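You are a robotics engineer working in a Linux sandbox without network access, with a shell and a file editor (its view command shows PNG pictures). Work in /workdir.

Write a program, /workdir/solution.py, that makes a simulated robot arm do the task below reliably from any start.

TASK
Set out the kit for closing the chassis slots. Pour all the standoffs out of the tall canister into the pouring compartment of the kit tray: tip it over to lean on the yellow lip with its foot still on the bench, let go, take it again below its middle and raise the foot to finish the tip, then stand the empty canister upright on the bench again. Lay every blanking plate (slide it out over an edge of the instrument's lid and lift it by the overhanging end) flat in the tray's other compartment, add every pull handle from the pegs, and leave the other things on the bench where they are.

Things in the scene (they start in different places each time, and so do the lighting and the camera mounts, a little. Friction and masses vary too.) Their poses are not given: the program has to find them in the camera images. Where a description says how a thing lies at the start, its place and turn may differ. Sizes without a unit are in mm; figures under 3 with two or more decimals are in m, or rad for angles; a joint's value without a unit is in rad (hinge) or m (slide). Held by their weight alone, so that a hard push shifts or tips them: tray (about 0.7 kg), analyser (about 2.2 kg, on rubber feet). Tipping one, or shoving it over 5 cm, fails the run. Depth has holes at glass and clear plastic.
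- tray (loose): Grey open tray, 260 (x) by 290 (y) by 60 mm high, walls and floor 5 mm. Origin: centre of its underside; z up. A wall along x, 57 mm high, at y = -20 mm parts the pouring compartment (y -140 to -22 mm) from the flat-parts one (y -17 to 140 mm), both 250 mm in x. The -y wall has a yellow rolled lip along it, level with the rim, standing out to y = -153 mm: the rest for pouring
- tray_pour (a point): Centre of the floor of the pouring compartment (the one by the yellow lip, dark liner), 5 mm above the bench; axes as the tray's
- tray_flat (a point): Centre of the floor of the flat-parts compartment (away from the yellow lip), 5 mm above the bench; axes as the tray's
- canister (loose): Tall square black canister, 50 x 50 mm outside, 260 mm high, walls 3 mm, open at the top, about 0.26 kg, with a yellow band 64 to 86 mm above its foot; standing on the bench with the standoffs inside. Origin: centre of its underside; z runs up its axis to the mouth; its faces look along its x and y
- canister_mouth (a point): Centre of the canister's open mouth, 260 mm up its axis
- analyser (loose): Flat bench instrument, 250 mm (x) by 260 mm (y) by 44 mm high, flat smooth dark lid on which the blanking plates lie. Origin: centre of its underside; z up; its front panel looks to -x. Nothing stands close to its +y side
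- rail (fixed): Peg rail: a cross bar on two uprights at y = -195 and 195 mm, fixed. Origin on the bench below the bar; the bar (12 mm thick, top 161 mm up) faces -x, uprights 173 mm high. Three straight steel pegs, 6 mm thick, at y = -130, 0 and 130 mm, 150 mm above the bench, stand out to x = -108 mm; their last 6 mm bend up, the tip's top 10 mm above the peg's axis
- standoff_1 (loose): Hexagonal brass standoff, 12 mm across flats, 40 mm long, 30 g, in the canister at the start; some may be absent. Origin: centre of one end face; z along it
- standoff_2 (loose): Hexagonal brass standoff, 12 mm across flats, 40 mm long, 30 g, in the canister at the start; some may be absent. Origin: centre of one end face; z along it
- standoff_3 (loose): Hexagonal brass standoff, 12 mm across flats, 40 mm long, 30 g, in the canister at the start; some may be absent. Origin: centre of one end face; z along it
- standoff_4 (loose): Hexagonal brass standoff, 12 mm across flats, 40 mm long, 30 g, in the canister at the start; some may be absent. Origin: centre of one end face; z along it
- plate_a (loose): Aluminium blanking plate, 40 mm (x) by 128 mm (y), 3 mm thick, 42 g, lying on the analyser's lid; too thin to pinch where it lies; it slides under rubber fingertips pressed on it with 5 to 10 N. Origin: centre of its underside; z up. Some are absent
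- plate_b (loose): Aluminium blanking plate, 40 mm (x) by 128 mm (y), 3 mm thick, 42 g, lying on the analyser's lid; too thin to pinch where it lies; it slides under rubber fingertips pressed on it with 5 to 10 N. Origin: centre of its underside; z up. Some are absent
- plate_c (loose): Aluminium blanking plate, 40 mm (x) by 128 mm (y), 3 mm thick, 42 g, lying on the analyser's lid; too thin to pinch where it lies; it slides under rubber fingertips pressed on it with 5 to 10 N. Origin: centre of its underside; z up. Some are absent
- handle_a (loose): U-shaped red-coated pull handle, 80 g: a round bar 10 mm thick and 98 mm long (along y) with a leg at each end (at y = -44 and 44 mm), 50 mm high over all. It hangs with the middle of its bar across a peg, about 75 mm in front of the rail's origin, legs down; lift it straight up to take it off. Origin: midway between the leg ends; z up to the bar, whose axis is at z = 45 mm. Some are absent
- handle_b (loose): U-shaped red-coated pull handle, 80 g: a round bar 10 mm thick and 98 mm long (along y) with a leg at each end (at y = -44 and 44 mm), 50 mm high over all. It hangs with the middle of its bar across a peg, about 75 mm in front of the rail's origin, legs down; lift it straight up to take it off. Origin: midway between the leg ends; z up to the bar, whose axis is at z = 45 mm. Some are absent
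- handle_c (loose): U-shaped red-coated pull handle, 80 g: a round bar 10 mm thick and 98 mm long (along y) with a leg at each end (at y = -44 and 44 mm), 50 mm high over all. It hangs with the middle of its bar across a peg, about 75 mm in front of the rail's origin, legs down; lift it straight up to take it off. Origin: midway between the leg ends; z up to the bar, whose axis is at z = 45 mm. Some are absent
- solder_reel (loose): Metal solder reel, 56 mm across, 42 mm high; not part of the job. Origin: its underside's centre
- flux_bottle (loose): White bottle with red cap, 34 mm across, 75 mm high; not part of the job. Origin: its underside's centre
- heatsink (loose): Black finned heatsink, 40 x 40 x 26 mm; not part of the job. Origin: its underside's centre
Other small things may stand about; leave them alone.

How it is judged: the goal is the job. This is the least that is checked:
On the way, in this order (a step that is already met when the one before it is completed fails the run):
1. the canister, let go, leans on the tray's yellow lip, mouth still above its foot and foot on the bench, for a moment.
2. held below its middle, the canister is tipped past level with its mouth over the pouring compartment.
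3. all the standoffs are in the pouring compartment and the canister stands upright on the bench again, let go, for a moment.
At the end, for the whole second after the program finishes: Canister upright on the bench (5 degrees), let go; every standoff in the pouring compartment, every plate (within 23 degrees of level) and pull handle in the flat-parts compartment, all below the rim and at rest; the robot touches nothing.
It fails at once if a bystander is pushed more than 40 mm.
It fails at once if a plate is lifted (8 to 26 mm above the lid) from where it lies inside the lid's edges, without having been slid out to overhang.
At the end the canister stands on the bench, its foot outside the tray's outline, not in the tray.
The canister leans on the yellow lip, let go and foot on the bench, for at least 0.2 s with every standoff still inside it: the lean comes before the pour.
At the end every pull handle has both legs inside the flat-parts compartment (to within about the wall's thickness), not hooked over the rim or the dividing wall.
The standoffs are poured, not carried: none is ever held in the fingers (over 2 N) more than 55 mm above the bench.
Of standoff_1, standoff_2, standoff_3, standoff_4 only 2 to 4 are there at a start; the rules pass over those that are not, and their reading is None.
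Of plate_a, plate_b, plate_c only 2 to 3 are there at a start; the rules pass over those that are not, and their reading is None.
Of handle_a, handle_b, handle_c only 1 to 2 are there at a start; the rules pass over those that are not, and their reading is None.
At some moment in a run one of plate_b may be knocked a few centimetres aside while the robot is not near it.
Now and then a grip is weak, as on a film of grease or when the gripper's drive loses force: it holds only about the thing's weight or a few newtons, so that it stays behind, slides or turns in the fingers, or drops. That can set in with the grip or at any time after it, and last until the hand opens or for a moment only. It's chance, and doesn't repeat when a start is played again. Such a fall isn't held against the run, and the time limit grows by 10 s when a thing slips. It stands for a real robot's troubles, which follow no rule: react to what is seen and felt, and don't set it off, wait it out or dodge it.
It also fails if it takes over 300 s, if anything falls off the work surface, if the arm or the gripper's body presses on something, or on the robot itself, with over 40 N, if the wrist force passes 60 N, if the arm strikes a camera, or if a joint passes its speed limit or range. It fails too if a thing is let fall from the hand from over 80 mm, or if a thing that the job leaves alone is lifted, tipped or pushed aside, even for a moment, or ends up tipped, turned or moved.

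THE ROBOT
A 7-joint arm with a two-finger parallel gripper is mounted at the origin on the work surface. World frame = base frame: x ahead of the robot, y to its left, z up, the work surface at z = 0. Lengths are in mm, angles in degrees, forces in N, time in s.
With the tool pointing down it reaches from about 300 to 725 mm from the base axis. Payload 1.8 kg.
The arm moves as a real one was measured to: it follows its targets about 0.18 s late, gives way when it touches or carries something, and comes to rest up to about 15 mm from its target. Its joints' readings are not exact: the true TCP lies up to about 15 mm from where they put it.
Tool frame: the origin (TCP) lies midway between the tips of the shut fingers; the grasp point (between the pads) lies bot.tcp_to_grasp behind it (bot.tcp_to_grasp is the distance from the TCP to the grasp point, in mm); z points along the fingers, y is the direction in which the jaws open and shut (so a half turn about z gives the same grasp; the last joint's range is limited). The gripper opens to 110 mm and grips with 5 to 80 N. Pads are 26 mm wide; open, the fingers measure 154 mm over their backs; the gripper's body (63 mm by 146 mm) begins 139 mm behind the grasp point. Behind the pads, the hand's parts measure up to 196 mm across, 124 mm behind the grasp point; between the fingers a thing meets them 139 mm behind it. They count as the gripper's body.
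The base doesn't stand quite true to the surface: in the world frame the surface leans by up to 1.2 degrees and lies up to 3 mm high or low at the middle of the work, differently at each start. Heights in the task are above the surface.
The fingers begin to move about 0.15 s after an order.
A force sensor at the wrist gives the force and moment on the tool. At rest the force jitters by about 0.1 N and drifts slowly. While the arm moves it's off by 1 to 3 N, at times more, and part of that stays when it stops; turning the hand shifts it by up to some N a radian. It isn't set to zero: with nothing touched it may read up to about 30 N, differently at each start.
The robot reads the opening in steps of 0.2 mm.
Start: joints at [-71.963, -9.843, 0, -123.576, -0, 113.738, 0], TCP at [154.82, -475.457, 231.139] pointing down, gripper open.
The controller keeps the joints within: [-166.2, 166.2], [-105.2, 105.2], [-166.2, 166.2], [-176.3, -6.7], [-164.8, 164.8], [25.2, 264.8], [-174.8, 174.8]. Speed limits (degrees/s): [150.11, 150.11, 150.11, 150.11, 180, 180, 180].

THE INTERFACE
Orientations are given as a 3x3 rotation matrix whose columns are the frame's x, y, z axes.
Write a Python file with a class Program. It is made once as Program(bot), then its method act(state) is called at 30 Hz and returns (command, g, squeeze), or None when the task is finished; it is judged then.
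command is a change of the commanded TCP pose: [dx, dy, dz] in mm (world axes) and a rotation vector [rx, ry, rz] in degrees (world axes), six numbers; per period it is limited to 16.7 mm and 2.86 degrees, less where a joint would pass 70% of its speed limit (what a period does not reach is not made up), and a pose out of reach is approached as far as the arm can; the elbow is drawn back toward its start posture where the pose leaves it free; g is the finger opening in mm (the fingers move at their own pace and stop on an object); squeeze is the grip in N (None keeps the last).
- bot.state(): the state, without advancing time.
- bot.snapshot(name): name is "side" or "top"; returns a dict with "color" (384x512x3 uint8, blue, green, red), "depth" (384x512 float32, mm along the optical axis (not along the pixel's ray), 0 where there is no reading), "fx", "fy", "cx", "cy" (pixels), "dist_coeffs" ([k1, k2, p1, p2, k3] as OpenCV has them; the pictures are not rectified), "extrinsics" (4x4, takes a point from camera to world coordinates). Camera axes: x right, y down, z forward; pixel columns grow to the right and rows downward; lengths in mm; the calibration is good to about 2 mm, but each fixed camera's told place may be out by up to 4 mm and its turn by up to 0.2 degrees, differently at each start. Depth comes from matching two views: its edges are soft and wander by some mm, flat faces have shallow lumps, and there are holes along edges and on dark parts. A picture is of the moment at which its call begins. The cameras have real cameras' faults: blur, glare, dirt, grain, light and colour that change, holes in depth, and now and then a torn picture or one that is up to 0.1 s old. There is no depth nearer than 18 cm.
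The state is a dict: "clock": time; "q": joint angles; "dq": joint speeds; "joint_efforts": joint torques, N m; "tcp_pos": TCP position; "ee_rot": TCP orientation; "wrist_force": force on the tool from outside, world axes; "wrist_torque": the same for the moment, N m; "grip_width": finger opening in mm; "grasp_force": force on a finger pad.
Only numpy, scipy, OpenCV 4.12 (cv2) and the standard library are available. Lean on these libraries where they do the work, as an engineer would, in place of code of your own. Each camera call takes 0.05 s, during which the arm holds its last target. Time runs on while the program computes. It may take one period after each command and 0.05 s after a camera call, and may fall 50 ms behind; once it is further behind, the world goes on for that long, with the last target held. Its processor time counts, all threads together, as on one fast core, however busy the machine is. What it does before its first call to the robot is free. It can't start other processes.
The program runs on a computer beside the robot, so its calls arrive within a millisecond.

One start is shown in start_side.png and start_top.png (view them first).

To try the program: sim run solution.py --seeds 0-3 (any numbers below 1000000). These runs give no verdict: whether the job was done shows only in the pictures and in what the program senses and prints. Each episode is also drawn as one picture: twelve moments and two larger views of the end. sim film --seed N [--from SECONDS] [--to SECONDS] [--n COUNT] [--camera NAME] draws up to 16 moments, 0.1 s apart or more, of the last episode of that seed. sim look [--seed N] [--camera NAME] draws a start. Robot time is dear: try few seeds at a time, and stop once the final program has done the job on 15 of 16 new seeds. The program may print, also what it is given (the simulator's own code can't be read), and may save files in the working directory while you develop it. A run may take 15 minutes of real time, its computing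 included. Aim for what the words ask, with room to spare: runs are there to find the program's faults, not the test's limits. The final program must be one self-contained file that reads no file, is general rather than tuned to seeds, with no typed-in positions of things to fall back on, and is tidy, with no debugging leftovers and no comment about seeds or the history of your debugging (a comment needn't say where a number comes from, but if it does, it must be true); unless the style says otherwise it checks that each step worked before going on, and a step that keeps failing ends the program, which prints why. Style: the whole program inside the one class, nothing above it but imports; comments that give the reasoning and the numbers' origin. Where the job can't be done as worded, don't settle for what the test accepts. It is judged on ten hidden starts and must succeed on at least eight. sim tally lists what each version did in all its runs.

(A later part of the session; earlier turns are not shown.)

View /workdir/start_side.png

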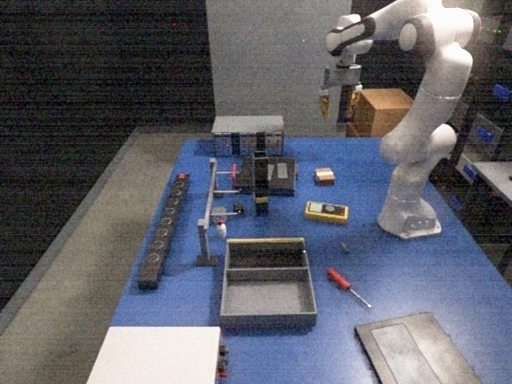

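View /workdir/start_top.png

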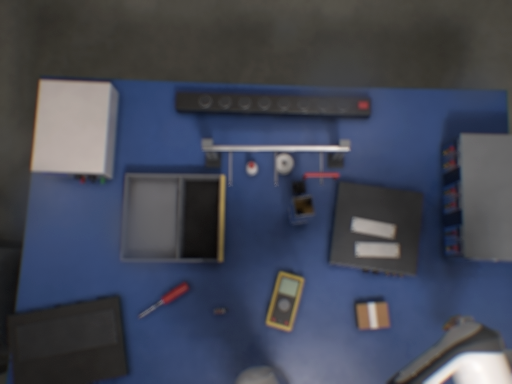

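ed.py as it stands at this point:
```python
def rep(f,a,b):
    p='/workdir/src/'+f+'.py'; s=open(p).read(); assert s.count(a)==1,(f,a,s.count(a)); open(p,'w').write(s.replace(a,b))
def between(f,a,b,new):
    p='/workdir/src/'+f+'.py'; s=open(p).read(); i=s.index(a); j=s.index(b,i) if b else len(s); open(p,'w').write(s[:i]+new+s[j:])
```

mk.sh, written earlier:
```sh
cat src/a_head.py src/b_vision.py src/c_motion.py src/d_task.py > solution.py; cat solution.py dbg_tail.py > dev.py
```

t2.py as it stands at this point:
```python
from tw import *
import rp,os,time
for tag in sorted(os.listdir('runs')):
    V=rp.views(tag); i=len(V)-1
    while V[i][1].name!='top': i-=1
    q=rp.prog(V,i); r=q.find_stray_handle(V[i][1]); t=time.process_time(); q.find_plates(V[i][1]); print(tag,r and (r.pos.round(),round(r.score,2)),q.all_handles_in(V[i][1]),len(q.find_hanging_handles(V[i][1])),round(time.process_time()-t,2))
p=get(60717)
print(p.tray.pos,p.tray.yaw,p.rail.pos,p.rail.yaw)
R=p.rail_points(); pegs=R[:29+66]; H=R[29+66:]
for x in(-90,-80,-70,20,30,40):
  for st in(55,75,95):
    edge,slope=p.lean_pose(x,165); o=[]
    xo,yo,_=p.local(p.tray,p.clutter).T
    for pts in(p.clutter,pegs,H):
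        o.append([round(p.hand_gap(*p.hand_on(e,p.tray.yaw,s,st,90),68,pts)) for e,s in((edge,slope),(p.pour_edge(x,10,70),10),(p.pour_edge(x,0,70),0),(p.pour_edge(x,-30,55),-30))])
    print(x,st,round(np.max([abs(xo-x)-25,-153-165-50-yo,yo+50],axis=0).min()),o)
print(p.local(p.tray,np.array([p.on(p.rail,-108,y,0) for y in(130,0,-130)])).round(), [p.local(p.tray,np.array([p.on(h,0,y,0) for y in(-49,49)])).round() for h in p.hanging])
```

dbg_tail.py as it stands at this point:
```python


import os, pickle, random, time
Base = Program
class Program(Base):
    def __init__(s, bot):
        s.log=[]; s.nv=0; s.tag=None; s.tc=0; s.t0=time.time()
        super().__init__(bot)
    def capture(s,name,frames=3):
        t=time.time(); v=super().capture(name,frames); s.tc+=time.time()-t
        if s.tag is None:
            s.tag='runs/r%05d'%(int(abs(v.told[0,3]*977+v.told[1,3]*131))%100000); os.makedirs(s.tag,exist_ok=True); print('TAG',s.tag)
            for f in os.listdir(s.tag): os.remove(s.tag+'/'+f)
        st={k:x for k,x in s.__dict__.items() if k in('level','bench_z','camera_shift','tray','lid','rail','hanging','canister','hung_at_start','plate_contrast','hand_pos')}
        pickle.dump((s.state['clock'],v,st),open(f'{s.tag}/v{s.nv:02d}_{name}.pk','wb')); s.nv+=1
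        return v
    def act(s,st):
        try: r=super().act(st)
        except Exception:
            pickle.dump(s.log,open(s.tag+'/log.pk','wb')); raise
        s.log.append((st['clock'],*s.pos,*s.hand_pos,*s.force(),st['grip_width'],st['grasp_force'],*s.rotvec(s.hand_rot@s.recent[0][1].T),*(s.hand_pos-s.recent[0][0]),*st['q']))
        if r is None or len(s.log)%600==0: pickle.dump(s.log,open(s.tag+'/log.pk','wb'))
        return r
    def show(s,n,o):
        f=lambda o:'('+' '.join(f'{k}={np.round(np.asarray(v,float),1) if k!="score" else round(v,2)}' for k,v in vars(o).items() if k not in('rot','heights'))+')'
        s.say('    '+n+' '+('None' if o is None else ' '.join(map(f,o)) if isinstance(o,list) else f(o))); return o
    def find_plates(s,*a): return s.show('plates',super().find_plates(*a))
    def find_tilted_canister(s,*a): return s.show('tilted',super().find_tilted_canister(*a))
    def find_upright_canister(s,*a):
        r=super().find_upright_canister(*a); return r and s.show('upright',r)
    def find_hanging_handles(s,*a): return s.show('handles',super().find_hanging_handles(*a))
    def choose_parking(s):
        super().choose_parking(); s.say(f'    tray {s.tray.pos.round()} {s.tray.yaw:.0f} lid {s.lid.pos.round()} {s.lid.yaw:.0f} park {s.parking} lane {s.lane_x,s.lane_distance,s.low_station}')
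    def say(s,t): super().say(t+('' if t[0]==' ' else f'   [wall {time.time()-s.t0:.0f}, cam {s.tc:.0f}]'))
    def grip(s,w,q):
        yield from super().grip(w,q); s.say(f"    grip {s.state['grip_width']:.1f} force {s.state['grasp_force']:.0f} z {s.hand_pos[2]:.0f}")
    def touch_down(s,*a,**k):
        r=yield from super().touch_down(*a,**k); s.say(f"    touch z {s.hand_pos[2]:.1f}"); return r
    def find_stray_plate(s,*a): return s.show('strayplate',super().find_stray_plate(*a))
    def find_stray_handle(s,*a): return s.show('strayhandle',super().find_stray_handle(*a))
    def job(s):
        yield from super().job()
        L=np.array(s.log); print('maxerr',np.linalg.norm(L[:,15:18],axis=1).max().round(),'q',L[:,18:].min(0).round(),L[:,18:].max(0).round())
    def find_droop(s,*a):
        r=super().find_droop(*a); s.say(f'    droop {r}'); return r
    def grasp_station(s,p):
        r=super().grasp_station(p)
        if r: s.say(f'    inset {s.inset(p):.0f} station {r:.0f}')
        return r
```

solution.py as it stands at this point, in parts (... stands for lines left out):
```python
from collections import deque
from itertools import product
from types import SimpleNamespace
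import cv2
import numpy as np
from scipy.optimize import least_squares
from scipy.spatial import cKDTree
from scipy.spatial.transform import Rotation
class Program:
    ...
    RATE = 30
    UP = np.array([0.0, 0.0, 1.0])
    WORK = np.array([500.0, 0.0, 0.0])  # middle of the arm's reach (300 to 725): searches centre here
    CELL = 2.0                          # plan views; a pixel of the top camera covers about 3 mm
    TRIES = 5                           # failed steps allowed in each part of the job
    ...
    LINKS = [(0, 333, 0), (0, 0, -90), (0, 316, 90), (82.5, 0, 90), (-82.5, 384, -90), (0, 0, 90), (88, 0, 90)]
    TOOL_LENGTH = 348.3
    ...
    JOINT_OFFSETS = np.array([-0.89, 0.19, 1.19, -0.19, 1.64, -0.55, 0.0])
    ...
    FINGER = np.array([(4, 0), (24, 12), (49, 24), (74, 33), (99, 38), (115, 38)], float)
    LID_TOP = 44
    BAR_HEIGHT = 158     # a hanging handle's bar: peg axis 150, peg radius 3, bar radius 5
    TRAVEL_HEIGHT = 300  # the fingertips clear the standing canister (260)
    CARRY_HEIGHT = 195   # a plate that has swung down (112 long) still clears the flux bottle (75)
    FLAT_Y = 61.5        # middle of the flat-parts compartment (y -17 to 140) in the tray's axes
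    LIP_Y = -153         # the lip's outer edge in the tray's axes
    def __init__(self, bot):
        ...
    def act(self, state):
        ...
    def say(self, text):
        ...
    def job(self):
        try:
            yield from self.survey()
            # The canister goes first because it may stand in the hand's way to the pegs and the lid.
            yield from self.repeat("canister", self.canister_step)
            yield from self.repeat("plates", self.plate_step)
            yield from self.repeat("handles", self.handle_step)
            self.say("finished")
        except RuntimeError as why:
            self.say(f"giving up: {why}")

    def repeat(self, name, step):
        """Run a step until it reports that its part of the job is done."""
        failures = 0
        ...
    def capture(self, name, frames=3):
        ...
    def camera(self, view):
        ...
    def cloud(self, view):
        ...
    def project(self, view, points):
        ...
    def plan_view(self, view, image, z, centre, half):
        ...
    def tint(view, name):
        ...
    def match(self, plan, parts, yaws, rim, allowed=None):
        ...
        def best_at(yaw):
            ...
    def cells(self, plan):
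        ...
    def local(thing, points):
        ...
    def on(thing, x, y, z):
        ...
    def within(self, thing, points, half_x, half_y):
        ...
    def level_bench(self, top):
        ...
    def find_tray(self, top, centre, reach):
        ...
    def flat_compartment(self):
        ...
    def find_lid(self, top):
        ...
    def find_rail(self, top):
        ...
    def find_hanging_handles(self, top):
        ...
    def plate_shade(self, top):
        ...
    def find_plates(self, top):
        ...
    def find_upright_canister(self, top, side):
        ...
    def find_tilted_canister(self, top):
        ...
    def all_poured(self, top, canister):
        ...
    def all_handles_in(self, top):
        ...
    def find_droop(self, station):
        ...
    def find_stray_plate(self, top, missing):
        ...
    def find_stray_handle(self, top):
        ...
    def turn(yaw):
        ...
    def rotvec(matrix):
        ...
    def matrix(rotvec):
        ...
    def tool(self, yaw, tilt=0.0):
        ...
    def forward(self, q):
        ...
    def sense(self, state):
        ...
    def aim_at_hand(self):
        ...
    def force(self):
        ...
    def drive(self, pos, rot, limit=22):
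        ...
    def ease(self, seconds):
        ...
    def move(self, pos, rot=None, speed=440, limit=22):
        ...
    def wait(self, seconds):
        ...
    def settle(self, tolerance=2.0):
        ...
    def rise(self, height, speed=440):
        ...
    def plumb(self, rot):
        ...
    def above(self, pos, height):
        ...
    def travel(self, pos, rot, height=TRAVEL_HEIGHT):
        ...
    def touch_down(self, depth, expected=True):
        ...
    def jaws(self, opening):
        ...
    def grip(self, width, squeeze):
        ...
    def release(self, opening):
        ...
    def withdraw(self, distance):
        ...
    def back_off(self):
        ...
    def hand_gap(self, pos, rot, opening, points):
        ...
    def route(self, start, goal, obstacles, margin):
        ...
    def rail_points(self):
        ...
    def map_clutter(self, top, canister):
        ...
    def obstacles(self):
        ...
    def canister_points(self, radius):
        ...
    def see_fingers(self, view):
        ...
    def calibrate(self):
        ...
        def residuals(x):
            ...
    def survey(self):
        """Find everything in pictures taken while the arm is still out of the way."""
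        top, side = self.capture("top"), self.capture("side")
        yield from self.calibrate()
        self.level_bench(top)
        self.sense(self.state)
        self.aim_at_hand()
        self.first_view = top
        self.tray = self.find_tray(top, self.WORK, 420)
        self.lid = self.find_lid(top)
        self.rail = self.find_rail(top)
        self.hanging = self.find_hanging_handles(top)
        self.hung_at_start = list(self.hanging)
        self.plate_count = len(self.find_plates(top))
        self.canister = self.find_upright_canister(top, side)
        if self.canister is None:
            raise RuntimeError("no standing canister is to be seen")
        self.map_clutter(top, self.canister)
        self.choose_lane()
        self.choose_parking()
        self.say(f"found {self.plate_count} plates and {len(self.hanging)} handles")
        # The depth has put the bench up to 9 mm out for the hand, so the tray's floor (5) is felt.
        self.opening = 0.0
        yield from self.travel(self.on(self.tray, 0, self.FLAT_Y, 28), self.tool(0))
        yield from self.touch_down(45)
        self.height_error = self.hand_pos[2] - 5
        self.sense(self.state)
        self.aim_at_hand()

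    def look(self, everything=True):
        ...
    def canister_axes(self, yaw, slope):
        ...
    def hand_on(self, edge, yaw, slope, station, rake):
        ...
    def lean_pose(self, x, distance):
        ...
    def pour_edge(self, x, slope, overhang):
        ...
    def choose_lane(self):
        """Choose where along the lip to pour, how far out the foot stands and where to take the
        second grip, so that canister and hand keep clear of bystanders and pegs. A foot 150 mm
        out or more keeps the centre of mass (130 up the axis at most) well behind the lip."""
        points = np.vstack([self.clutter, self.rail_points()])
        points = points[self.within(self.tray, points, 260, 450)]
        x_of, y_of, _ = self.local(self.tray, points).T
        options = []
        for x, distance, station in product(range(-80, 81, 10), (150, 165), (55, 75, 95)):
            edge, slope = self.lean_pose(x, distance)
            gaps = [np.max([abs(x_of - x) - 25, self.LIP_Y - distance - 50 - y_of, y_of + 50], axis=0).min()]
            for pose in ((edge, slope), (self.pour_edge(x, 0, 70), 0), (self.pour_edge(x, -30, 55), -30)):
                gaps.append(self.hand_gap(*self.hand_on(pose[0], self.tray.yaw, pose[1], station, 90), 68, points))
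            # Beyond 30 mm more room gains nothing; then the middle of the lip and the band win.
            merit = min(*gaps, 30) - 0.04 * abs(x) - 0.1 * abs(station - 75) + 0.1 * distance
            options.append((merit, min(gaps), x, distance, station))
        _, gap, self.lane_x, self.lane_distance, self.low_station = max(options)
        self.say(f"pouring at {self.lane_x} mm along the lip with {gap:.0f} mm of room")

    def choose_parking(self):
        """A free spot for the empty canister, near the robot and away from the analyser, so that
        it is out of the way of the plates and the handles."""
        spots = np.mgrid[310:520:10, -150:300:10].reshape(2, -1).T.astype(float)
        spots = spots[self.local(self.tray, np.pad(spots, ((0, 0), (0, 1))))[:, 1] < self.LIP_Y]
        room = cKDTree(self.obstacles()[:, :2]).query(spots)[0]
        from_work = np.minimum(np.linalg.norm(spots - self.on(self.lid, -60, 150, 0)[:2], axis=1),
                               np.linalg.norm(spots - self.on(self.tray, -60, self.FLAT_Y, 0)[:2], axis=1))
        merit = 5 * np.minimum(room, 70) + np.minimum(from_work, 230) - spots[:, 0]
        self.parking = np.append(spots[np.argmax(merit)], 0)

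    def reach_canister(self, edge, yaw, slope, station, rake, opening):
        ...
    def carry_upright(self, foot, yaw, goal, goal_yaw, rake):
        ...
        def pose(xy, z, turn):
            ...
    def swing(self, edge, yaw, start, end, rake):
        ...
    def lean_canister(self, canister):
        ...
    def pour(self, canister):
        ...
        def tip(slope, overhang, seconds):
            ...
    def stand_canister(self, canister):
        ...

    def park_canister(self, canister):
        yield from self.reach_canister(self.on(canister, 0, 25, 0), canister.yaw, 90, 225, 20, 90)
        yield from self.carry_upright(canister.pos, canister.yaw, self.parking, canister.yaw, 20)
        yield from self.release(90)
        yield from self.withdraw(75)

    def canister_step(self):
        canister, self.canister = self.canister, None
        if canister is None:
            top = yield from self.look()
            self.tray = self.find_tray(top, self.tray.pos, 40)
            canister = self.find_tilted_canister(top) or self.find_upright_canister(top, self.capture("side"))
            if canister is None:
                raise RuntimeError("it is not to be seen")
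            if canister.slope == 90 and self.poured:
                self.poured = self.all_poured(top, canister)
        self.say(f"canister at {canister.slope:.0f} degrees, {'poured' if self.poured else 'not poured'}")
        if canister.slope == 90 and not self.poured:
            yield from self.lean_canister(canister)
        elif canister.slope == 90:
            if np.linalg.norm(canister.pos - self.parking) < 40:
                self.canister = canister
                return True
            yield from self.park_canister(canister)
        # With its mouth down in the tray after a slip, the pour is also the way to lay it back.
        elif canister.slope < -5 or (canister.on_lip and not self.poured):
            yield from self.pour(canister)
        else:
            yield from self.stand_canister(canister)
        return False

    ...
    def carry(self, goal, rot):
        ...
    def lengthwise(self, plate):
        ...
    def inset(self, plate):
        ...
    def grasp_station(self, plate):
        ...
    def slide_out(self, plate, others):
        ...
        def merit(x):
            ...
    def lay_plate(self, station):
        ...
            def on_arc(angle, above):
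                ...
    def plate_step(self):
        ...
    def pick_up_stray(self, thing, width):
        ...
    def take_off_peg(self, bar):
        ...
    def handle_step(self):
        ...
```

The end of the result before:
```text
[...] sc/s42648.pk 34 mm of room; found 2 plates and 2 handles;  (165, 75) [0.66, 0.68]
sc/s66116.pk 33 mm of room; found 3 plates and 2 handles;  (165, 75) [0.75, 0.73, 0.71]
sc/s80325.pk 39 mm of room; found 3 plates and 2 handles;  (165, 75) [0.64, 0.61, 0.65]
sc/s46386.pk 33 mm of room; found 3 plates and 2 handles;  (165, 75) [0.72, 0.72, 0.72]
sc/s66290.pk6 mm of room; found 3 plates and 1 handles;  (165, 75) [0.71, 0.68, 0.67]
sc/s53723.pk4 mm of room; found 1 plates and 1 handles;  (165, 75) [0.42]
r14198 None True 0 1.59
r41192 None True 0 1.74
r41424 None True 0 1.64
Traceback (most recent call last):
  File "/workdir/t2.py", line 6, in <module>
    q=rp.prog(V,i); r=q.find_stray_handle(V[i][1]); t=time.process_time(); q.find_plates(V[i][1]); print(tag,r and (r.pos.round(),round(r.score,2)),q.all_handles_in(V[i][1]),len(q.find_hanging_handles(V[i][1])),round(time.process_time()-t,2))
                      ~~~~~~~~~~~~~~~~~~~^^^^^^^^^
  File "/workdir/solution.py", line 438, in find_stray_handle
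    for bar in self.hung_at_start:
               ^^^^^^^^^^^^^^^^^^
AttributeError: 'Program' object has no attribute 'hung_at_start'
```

```bash
cd /workdir; sed -i "s/q=rp.prog(V,i); /q=rp.prog(V,i); q.hung_at_start=q.find_hanging_handles(V[0][1]); /" t2.py; python3 t2.py
```

```text
r14198 None True 0 1.07
r41192 None True 0 1.55
r41424 None True 0 1.47
r41672 None True 0 1.61
r44984 (array([601., 160., 105.]), 0.43) False 1 1.62
r46324 (array([644., 142., 117.]), 0.26) False 1 1.66
r61021 (array([ 642., -210.,   72.]), 0.3) False 2 1.51
r69620 None True 0 1.55
r71338 None True 0 1.59
r71732 (array([652., -20.,  32.]), 0.32) False 1 1.6
r76157 None True 0 1.43
r76675 None True 0 1.69
r77343 None True 0 1.54
r77722 (array([660., -28., 103.]), 0.42) False 1 1.7
[495.99385698 334.25895681   0.        ] 7.0 [724.  18. 158.] -1.8000000000000003
-90 55 -6 [[-5, 5, 3, 46], [92, 92, 96, 116], [116, 116, 120, 136]]
-90 75 -6 [[-13, -7, -3, 46], [92, 92, 96, 116], [116, 116, 120, 136]]
-90 95 -6 [[-13, -7, 0, 45], [92, 92, 96, 116], [116, 116, 120, 136]]
-80 55 -16 [[-8, -1, 1, 46], [82, 82, 86, 111], [106, 106, 110, 129]]
-80 75 -16 [[-15, -13, -12, 46], [82, 82, 86, 111], [106, 106, 110, 129]]
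-80 95 -16 [[-13, -11, -4, 45], [82, 82, 86, 111], [106, 106, 110, 129]]
-70 55 -24 [[-8, -1, 1, 46], [72, 72, 76, 108], [96, 96, 100, 122]]
-70 75 -24 [[-16, -14, -13, 46], [72, 72, 76, 108], [96, 96, 100, 122]]
-70 95 -24 [[-13, -14, -4, 45], [72, 72, 76, 108], [96, 98, 102, 122]]
20 55 0 [[-1, 8, 10, 46], [-9, 8, 30, 33], [11, 13, 19, 47]]
20 75 0 [[-7, 2, 10, 46], [10, 28, 42, 18], [13, 15, 22, 47]]
20 95 0 [[-5, 2, 10, 45], [15, 38, 25, 18], [17, 19, 26, 47]]
30 55 10 [[6, 12, 19, 46], [-9, 8, 30, 31], [3, 5, 11, 37]]
30 75 10 [[2, 12, 17, 46], [10, 28, 40, 14], [5, 7, 13, 37]]
30 95 10 [[2, 10, 17, 45], [15, 38, 24, 8], [7, 9, 16, 37]]
40 55 20 [[13, 22, 29, 46], [-9, 8, 30, 30], [-7, -5, 2, 27]]
40 75 20 [[10, 17, 24, 46], [9, 28, 39, 13], [-3, -1, 6, 27]]
40 95 20 [[10, 15, 19, 45], [15, 38, 22, -2], [-1, 2, 6, 27]]
[[ 101. -197.    0.]
 [  81. -325.    0.]
 [  61. -454.    0.]] [array([[ 124., -252.,    0.],
       [ 141., -156.,    0.]]), array([[ 108., -381.,    0.],
       [ 121., -284.,    0.]])]
```

```bash
cd /workdir; cat > e1.py <<'E'
from ed import *
rep('a_head','''            # The canister goes first because it may stand in the hand's way to the pegs and the lid.
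            yield from self.repeat("canister", self.canister_step)
            yield from self.repeat("plates", self.plate_step)
            yield from self.repeat("handles", self.handle_step)
''','''            # The canister goes first because it may stand in the hand's way to the pegs and the lid.
            # With under 15 mm of room the pour could brush a handle off its peg; then the canister
            # is only set aside, and poured when the pegs are bare.
            pour_first = self.choose_lane() >= 15
            yield from self.repeat("canister", lambda: self.canister_step(pour_first))
            yield from self.repeat("plates", self.plate_step)
            yield from self.repeat("handles", self.handle_step)
            if not pour_first:
                self.choose_lane()
                yield from self.repeat("canister", lambda: self.canister_step(True))
''')
rep('c_motion','''        self.choose_lane()
''','')
rep('d_task','''        out or more keeps the centre of mass (130 up the axis at most) well behind the lip."""''','''        out or more keeps the centre of mass (130 up the axis at most) well behind the lip.
        Returns the room that is left."""''')
rep('d_task','''        self.say(f"pouring at {self.lane_x} mm along the lip with {gap:.0f} mm of room")
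''','''        self.say(f"the best place to pour is {self.lane_x} mm along the lip, with {gap:.0f} mm of room")
        return gap
''')
rep('d_task','''    def canister_step(self):
''','''    def canister_step(self, pour):
        """The next step toward the canister standing in its parking place, poured if that is asked."""
''')
rep('d_task','''        if canister.slope == 90 and not self.poured:
''','''        to_pour = pour and not self.poured
        if canister.slope == 90 and to_pour:
''')
rep('d_task','(canister.on_lip and not self.poured)','(canister.on_lip and to_pour)')
rep('d_task','"""A free spot for the empty canister,','"""A free spot for the canister,')
E
python3 e1.py; sed -i 's/ lane {s.lane_x,s.lane_distance,s.low_station}//; s/,.plate_contrast.//' dbg_tail.py; sh mk.sh; for s in 202 315 320 323; do sim run dev.py --seeds $s > o$s.txt 2>&1 & done; wait; for s in 202 315 320 323; do grep -v "touch z\|  grip \|droop 0" o$s.txt | cut -c1-230; done
```

```text
seed 202: ran (205.12 s, 5.18 s of it while the program computed)
  peaks (forces smoothed over 0.04 s; joint_speed as a share of its limit): {'wrist_N': 14.34, 'joint_speed': 0.52}
  printed:
    TAG runs/r60717
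       7.4 s  hand-eye fit from 4 views; top camera moved [-3.2 -1.9  0.9]   [wall 37, cam 21]
       7.4 s      handles (pos=[650.1 146.1 158. ] yaw=-3.0 score=0.74) (pos=[648.   18.2 158. ] yaw=-0.6 score=0.72)
       7.4 s      plates (pos=[ 356. -326.   47.] yaw=10.0 score=0.67) (pos=[ 426. -322.   47.] yaw=-5.2 score=0.64) (pos=[ 490. -314.   47.] yaw=10.8 score=0.67)
       7.4 s      upright (pos=[557.9  20.    0. ] yaw=-21.5 slope=90.0)
       7.4 s      tray [492. 332.   0.] 7 lid [ 422. -322.   44.] 1 park [310. 100.   0.]
       7.4 s  found 3 plates and 2 handles   [wall 42, cam 21]
      12.8 s  the best place to pour is 30 mm along the lip, with 2 mm of room   [wall 54, cam 21]
      12.8 s  canister at 90 degrees, not poured   [wall 54, cam 21]
      29.1 s      tilted None
      29.1 s      upright (pos=[318.1 105.1   0. ] yaw=-23.6 slope=90.0)
      29.1 s  canister at 90 degrees, not poured   [wall 107, cam 28]
      29.8 s      plates (pos=[ 490. -316.   47.] yaw=10.8 score=0.68) (pos=[ 394. -320.   47.] yaw=6.4 score=0.48) (pos=[ 348. -326.   47.] yaw=6.4 score=0.67)
      40.1 s      plates (pos=[ 490. -314.   47.] yaw=11.6 score=0.65) (pos=[ 346. -214.   47.] yaw=5.6 score=0.55) (pos=[ 402. -312.   47.] yaw=4.8 score=0.48)
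      40.1 s      inset 20 station 48
      54.4 s  plate 1 laid   [wall 179, cam 38]
      55.3 s      plates (pos=[ 402. -316.   47.] yaw=6.4 score=0.67) (pos=[ 490. -316.   47.] yaw=10.8 score=0.63)
      65.4 s      plates (pos=[ 490. -314.   47.] yaw=11.2 score=0.66) (pos=[ 394. -214.   47.] yaw=8.0 score=0.63)
      65.4 s      inset 21 station 48
      79.6 s  plate 2 laid   [wall 260, cam 47]
      80.6 s      plates (pos=[ 490. -314.   47.] yaw=11.2 score=0.63)
      90.7 s      plates (pos=[ 472. -214.   47.] yaw=13.2 score=0.62)
      90.7 s      inset 23 station 51
     104.5 s  plate 3 laid   [wall 336, cam 56]
     105.4 s      plates 
     107.2 s      plates 
     107.2 s      strayplate None
     107.8 s      handles (pos=[650.1 146.1 158. ] yaw=-3.0 score=0.73) (pos=[648.   18.2 158. ] yaw=-0.6 score=0.73)
     121.5 s  handle 1 laid   [wall 396, cam 66]
     122.6 s      handles (pos=[648.   18.2 158. ] yaw=-0.6 score=0.73)
     136.4 s  handle 2 laid   [wall 449, cam 70]
     137.4 s      handles 
     139.3 s      handles 
     139.3 s      strayhandle None
     139.3 s  the best place to pour is 40 mm along the lip, with 9 mm of room   [wall 464, cam 76]
     139.3 s  canister at 90 degrees, not poured   [wall 464, cam 76]
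     158.5 s      tilted (edge=[577.   22.1   0. ] yaw=7.6 slope=19.8 on_lip=1.0)
     158.5 s  canister at 20 degrees, not poured   [wall 535, cam 80]
     179.8 s      tilted (edge=[570.3  15.3   0. ] yaw=7.3 slope=19.1 on_lip=1.0)
     179.8 s  canister at 19 degrees, poured   [wall 620, cam 82]
     203.0 s      tilted None
     203.0 s      upright (pos=[317.3  97.4   0. ] yaw=4.0 slope=90.0)
     203.0 s  canister at 90 degrees, poured   [wall 693, cam 86]
     203.0 s  finished   [wall 693, cam 86]
    maxerr 30.0 q [ -72.  -65.  -41. -169.  -41.   66.  -10.] [ 55.  37.  41. -73.  45. 151. 135.]
seed 202 drawn, picture: /workdir/pics/film_78_202.png
1 run
seed 315: ran (159.81 s, 4.04 s of it while the program computed)
  peaks (forces smoothed over 0.04 s; joint_speed as a share of its limit): {'wrist_N': 10.74, 'joint_speed': 0.52}
  printed:
    TAG runs/r53841
       7.4 s  hand-eye fit from 2 views; top camera moved [ 0.6 -0.4  0.2]   [wall 38, cam 22]
       7.4 s      handles (pos=[640.  128.6 158. ] yaw=-6.0 score=0.7) (pos=[ 608.8 -128.   158. ] yaw=-6.0 score=0.72)
       7.4 s      plates (pos=[ 396. -364.   47.] yaw=8.0 score=0.66) (pos=[ 526. -334.   47.] yaw=4.4 score=0.53)
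       7.4 s      upright (pos=[539.5   7.3   0. ] yaw=15.8 slope=90.0)
       7.4 s      tray [497. 308.   0.] 4 lid [ 464. -350.   44.] -2 park [310.  10.   0.]
       7.4 s  found 2 plates and 2 handles   [wall 43, cam 22]
      12.4 s  the best place to pour is -40 mm along the lip, with 30 mm of room   [wall 53, cam 22]
      12.4 s  canister at 90 degrees, not poured   [wall 53, cam 22]
      29.8 s      tilted (edge=[479.7 -16.7   0. ] yaw=4.1 slope=19.5 on_lip=1.0)
      29.8 s  canister at 19 degrees, not poured   [wall 115, cam 25]
      50.7 s      tilted (edge=[470.1 -21.5   0. ] yaw=4.1 slope=18.9 on_lip=1.0)
      50.7 s  canister at 19 degrees, poured   [wall 202, cam 29]
      71.9 s      tilted None
      71.9 s      upright (pos=[311.2   5.5   0. ] yaw=5.7 slope=90.0)
      71.9 s  canister at 90 degrees, poured   [wall 298, cam 37]
      72.6 s      plates (pos=[ 396. -364.   47.] yaw=8.0 score=0.65) (pos=[ 526. -334.   47.] yaw=4.4 score=0.53)
      83.4 s      plates (pos=[ 400. -240.   47.] yaw=8.4 score=0.66) (pos=[ 526. -334.   47.] yaw=5.2 score=0.6)
      83.4 s      inset 23 station 50
      97.8 s  plate 1 laid   [wall 401, cam 46]
      98.8 s      plates (pos=[ 526. -334.   47.] yaw=4.8 score=0.59)
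     108.7 s      plates (pos=[ 508. -248.   47.] yaw=6.0 score=0.61)
     108.7 s      inset 26 station 52
     123.1 s  plate 2 laid   [wall 506, cam 56]
     124.0 s      plates 
     125.6 s      plates 
     125.6 s      strayplate None
     126.3 s      handles (pos=[640.  128.6 158. ] yaw=-6.0 score=0.7) (pos=[ 608.8 -130.   158. ] yaw=-7.2 score=0.72)
     140.1 s  handle 1 laid   [wall 591, cam 68]
     141.2 s      handles (pos=[ 608.8 -130.   158. ] yaw=-7.2 score=0.72)
     155.2 s  handle 2 laid   [wall 659, cam 72]
     156.3 s      handles 
     158.2 s      handles 
     158.2 s      strayhandle None
     158.2 s  finished   [wall 671, cam 76]
    maxerr 27.0 q [ -72.  -50.  -37. -151.  -41.   66.   -8.] [ 55.  29.  41. -73.  45. 151. 143.]
seed 315 drawn, picture: /workdir/pics/film_75_315.png
1 run
seed 320: ran (193.02 s, 4.51 s of it while the program computed)
  peaks (forces smoothed over 0.04 s; joint_speed as a share of its limit): {'wrist_N': 12.76, 'joint_speed': 0.55}
  printed:
    TAG runs/r80325
       7.4 s  hand-eye fit from 4 views; top camera moved [-0.5 -1.4  2.6]   [wall 35, cam 20]
       7.4 s      handles (pos=[618.8 118.  158. ] yaw=6.0 score=0.57) (pos=[630.4 -13.3 158. ] yaw=6.0 score=0.67)
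       7.4 s      plates (pos=[ 392. -268.   47.] yaw=3.2 score=0.64) (pos=[ 520. -304.   47.] yaw=3.2 score=0.61) (pos=[ 464. -302.   47.] yaw=-5.6 score=0.65)
       7.4 s      upright (pos=[469.4 -36.6   0. ] yaw=31.0 slope=90.0)
       7.4 s      tray [490. 340.   0.] 2 lid [ 456. -288.   44.] 2 park [310.  80.   0.]
       7.4 s  found 3 plates and 2 handles   [wall 40, cam 20]
      12.2 s  the best place to pour is -30 mm along the lip, with 40 mm of room   [wall 50, cam 20]
      12.2 s  canister at 90 degrees, not poured   [wall 50, cam 20]
      29.7 s      tilted (edge=[479.   19.5   0. ] yaw=4.0 slope=19.7 on_lip=1.0)
      29.7 s  canister at 20 degrees, not poured   [wall 111, cam 26]
      50.5 s      tilted (edge=[469.4  14.6   0. ] yaw=2.4 slope=19.1 on_lip=1.0)
      50.5 s  canister at 19 degrees, poured   [wall 204, cam 29]
      56.7 s  canister: it slipped out of the fingers; trying again   [wall 301, cam 29]
      60.2 s      tilted (edge=[477.5  -2.8   0. ] yaw=-8.4 slope=17.3 on_lip=1.0)
      60.2 s  canister at 17 degrees, poured   [wall 321, cam 33]
      81.6 s      tilted None
      81.6 s      upright (pos=[317.3  72.    0. ] yaw=-6.0 slope=90.0)
      81.6 s  canister at 90 degrees, poured   [wall 430, cam 42]
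      82.4 s      plates (pos=[ 392. -268.   47.] yaw=3.2 score=0.64) (pos=[ 520. -304.   47.] yaw=7.2 score=0.58) (pos=[ 474. -360.   47.] yaw=-0.8 score=0.56)
      92.4 s      plates (pos=[ 392. -182.   47.] yaw=4.0 score=0.59) (pos=[ 522. -302.   47.] yaw=8.4 score=0.51)
      92.4 s      inset 21 station 48
     106.5 s  plate 1 laid   [wall 538, cam 51]
     107.5 s      plates (pos=[ 520. -304.   47.] yaw=7.2 score=0.57) (pos=[ 474. -360.   47.] yaw=-0.8 score=0.56)
     119.0 s      plates (pos=[ 520. -302.   47.] yaw=6.4 score=0.56) (pos=[ 462. -182.   47.] yaw=-0.0 score=0.58)
     119.0 s      inset 24 station 48
     133.2 s  plate 2 laid   [wall 652, cam 61]
     134.2 s      plates (pos=[ 520. -304.   47.] yaw=5.2 score=0.66)
     144.7 s      plates (pos=[ 510. -180.   47.] yaw=7.6 score=0.56)
     144.7 s      inset 24 station 48
     158.5 s  plate 3 laid   [wall 721, cam 66]
     159.5 s      plates 
     161.2 s      plates 
     161.2 s      strayplate None
     161.7 s      handles (pos=[618.8 118.  158. ] yaw=6.0 score=0.57) (pos=[630.4 -13.3 158. ] yaw=6.0 score=0.66)
     174.8 s  handle 1 laid   [wall 780, cam 73]
     175.9 s      handles (pos=[630.4 -13.3 158. ] yaw=6.0 score=0.63)
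     188.6 s  handle 2 laid   [wall 842, cam 76]
     189.6 s      handles 
     191.3 s      handles 
     191.3 s      strayhandle None
     191.3 s  finished   [wall 859, cam 82]
    maxerr 29.0 q [ -72.  -52.  -32. -161.  -41.   66.   -2.] [ 55.  40.  41. -72.  44. 154. 145.]
seed 320 drawn, picture: /workdir/pics/film_77_320.png
1 run
seed 323: ran (145.95 s, 3.97 s of it while the program computed)
  peaks (forces smoothed over 0.04 s; joint_speed as a share of its limit): {'wrist_N': 14.16, 'joint_speed': 0.51}
  printed:
    TAG runs/r53723
       7.4 s  hand-eye fit from 4 views; top camera moved [-2.2 -0.8  1.6]   [wall 37, cam 21]
       7.4 s      handles (pos=[648.    6.5 158. ] yaw=2.4 score=0.68)
       7.4 s      plates (pos=[ 474. -318.   47.] yaw=-0.0 score=0.41)
       7.4 s      upright (pos=[562.1 -36.8   0. ] yaw=-10.2 slope=90.0)
       7.4 s      tray [518. 318.   0.] -5 lid [ 470. -326.   44.] -1 park [310.  50.   0.]
       7.4 s  found 1 plates and 1 handles   [wall 42, cam 21]
      12.3 s  the best place to pour is 0 mm along the lip, with 33 mm of room   [wall 53, cam 21]
      12.3 s  canister at 90 degrees, not poured   [wall 53, cam 21]
      29.5 s      tilted (edge=[496.1   4.4   0. ] yaw=-4.0 slope=20.4 on_lip=1.0)
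      29.5 s  canister at 20 degrees, not poured   [wall 109, cam 25]
      34.9 s  the grip feels weak (15 of 60 N); taking it again   [wall 129, cam 25]
      52.3 s      tilted (edge=[485.7  -7.4   0. ] yaw=-5.6 slope=18.8 on_lip=1.0)
      52.3 s  canister at 19 degrees, poured   [wall 213, cam 29]
      73.6 s      tilted None
      73.6 s      upright (pos=[310.9  44.7   0. ] yaw=1.0 slope=90.0)
      73.6 s  canister at 90 degrees, poured   [wall 312, cam 37]
      74.3 s      plates (pos=[ 446. -362.   47.] yaw=-0.0 score=0.42)
      85.3 s      plates (pos=[ 446. -218.   47.] yaw=4.4 score=0.63)
      85.3 s      inset 23 station 48
      99.2 s  plate 1 laid   [wall 406, cam 47]
     100.2 s      plates (pos=[ 536. -320.   47.] yaw=-3.6 score=0.38)
     110.4 s      plates (pos=[ 542. -224.   47.] yaw=-0.0 score=0.59)
     110.4 s      inset 27 station 48
     124.7 s  plate 2 laid   [wall 502, cam 56]
     125.7 s      plates 
     127.4 s      plates 
     127.4 s      strayplate None
     128.0 s      handles (pos=[646.    6.5 158. ] yaw=2.4 score=0.67)
     141.6 s  handle 1 laid   [wall 575, cam 67]
     142.7 s      handles 
     144.3 s      handles 
     144.3 s      strayhandle None
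     144.3 s  finished   [wall 591, cam 73]
    maxerr 27.0 q [ -72.  -51.  -34. -159.  -41.   66.   -0.] [ 56.  36.  41. -73.  41. 156. 144.]
seed 323 drawn, picture: /workdir/pics/film_76_323.png
1 run
```

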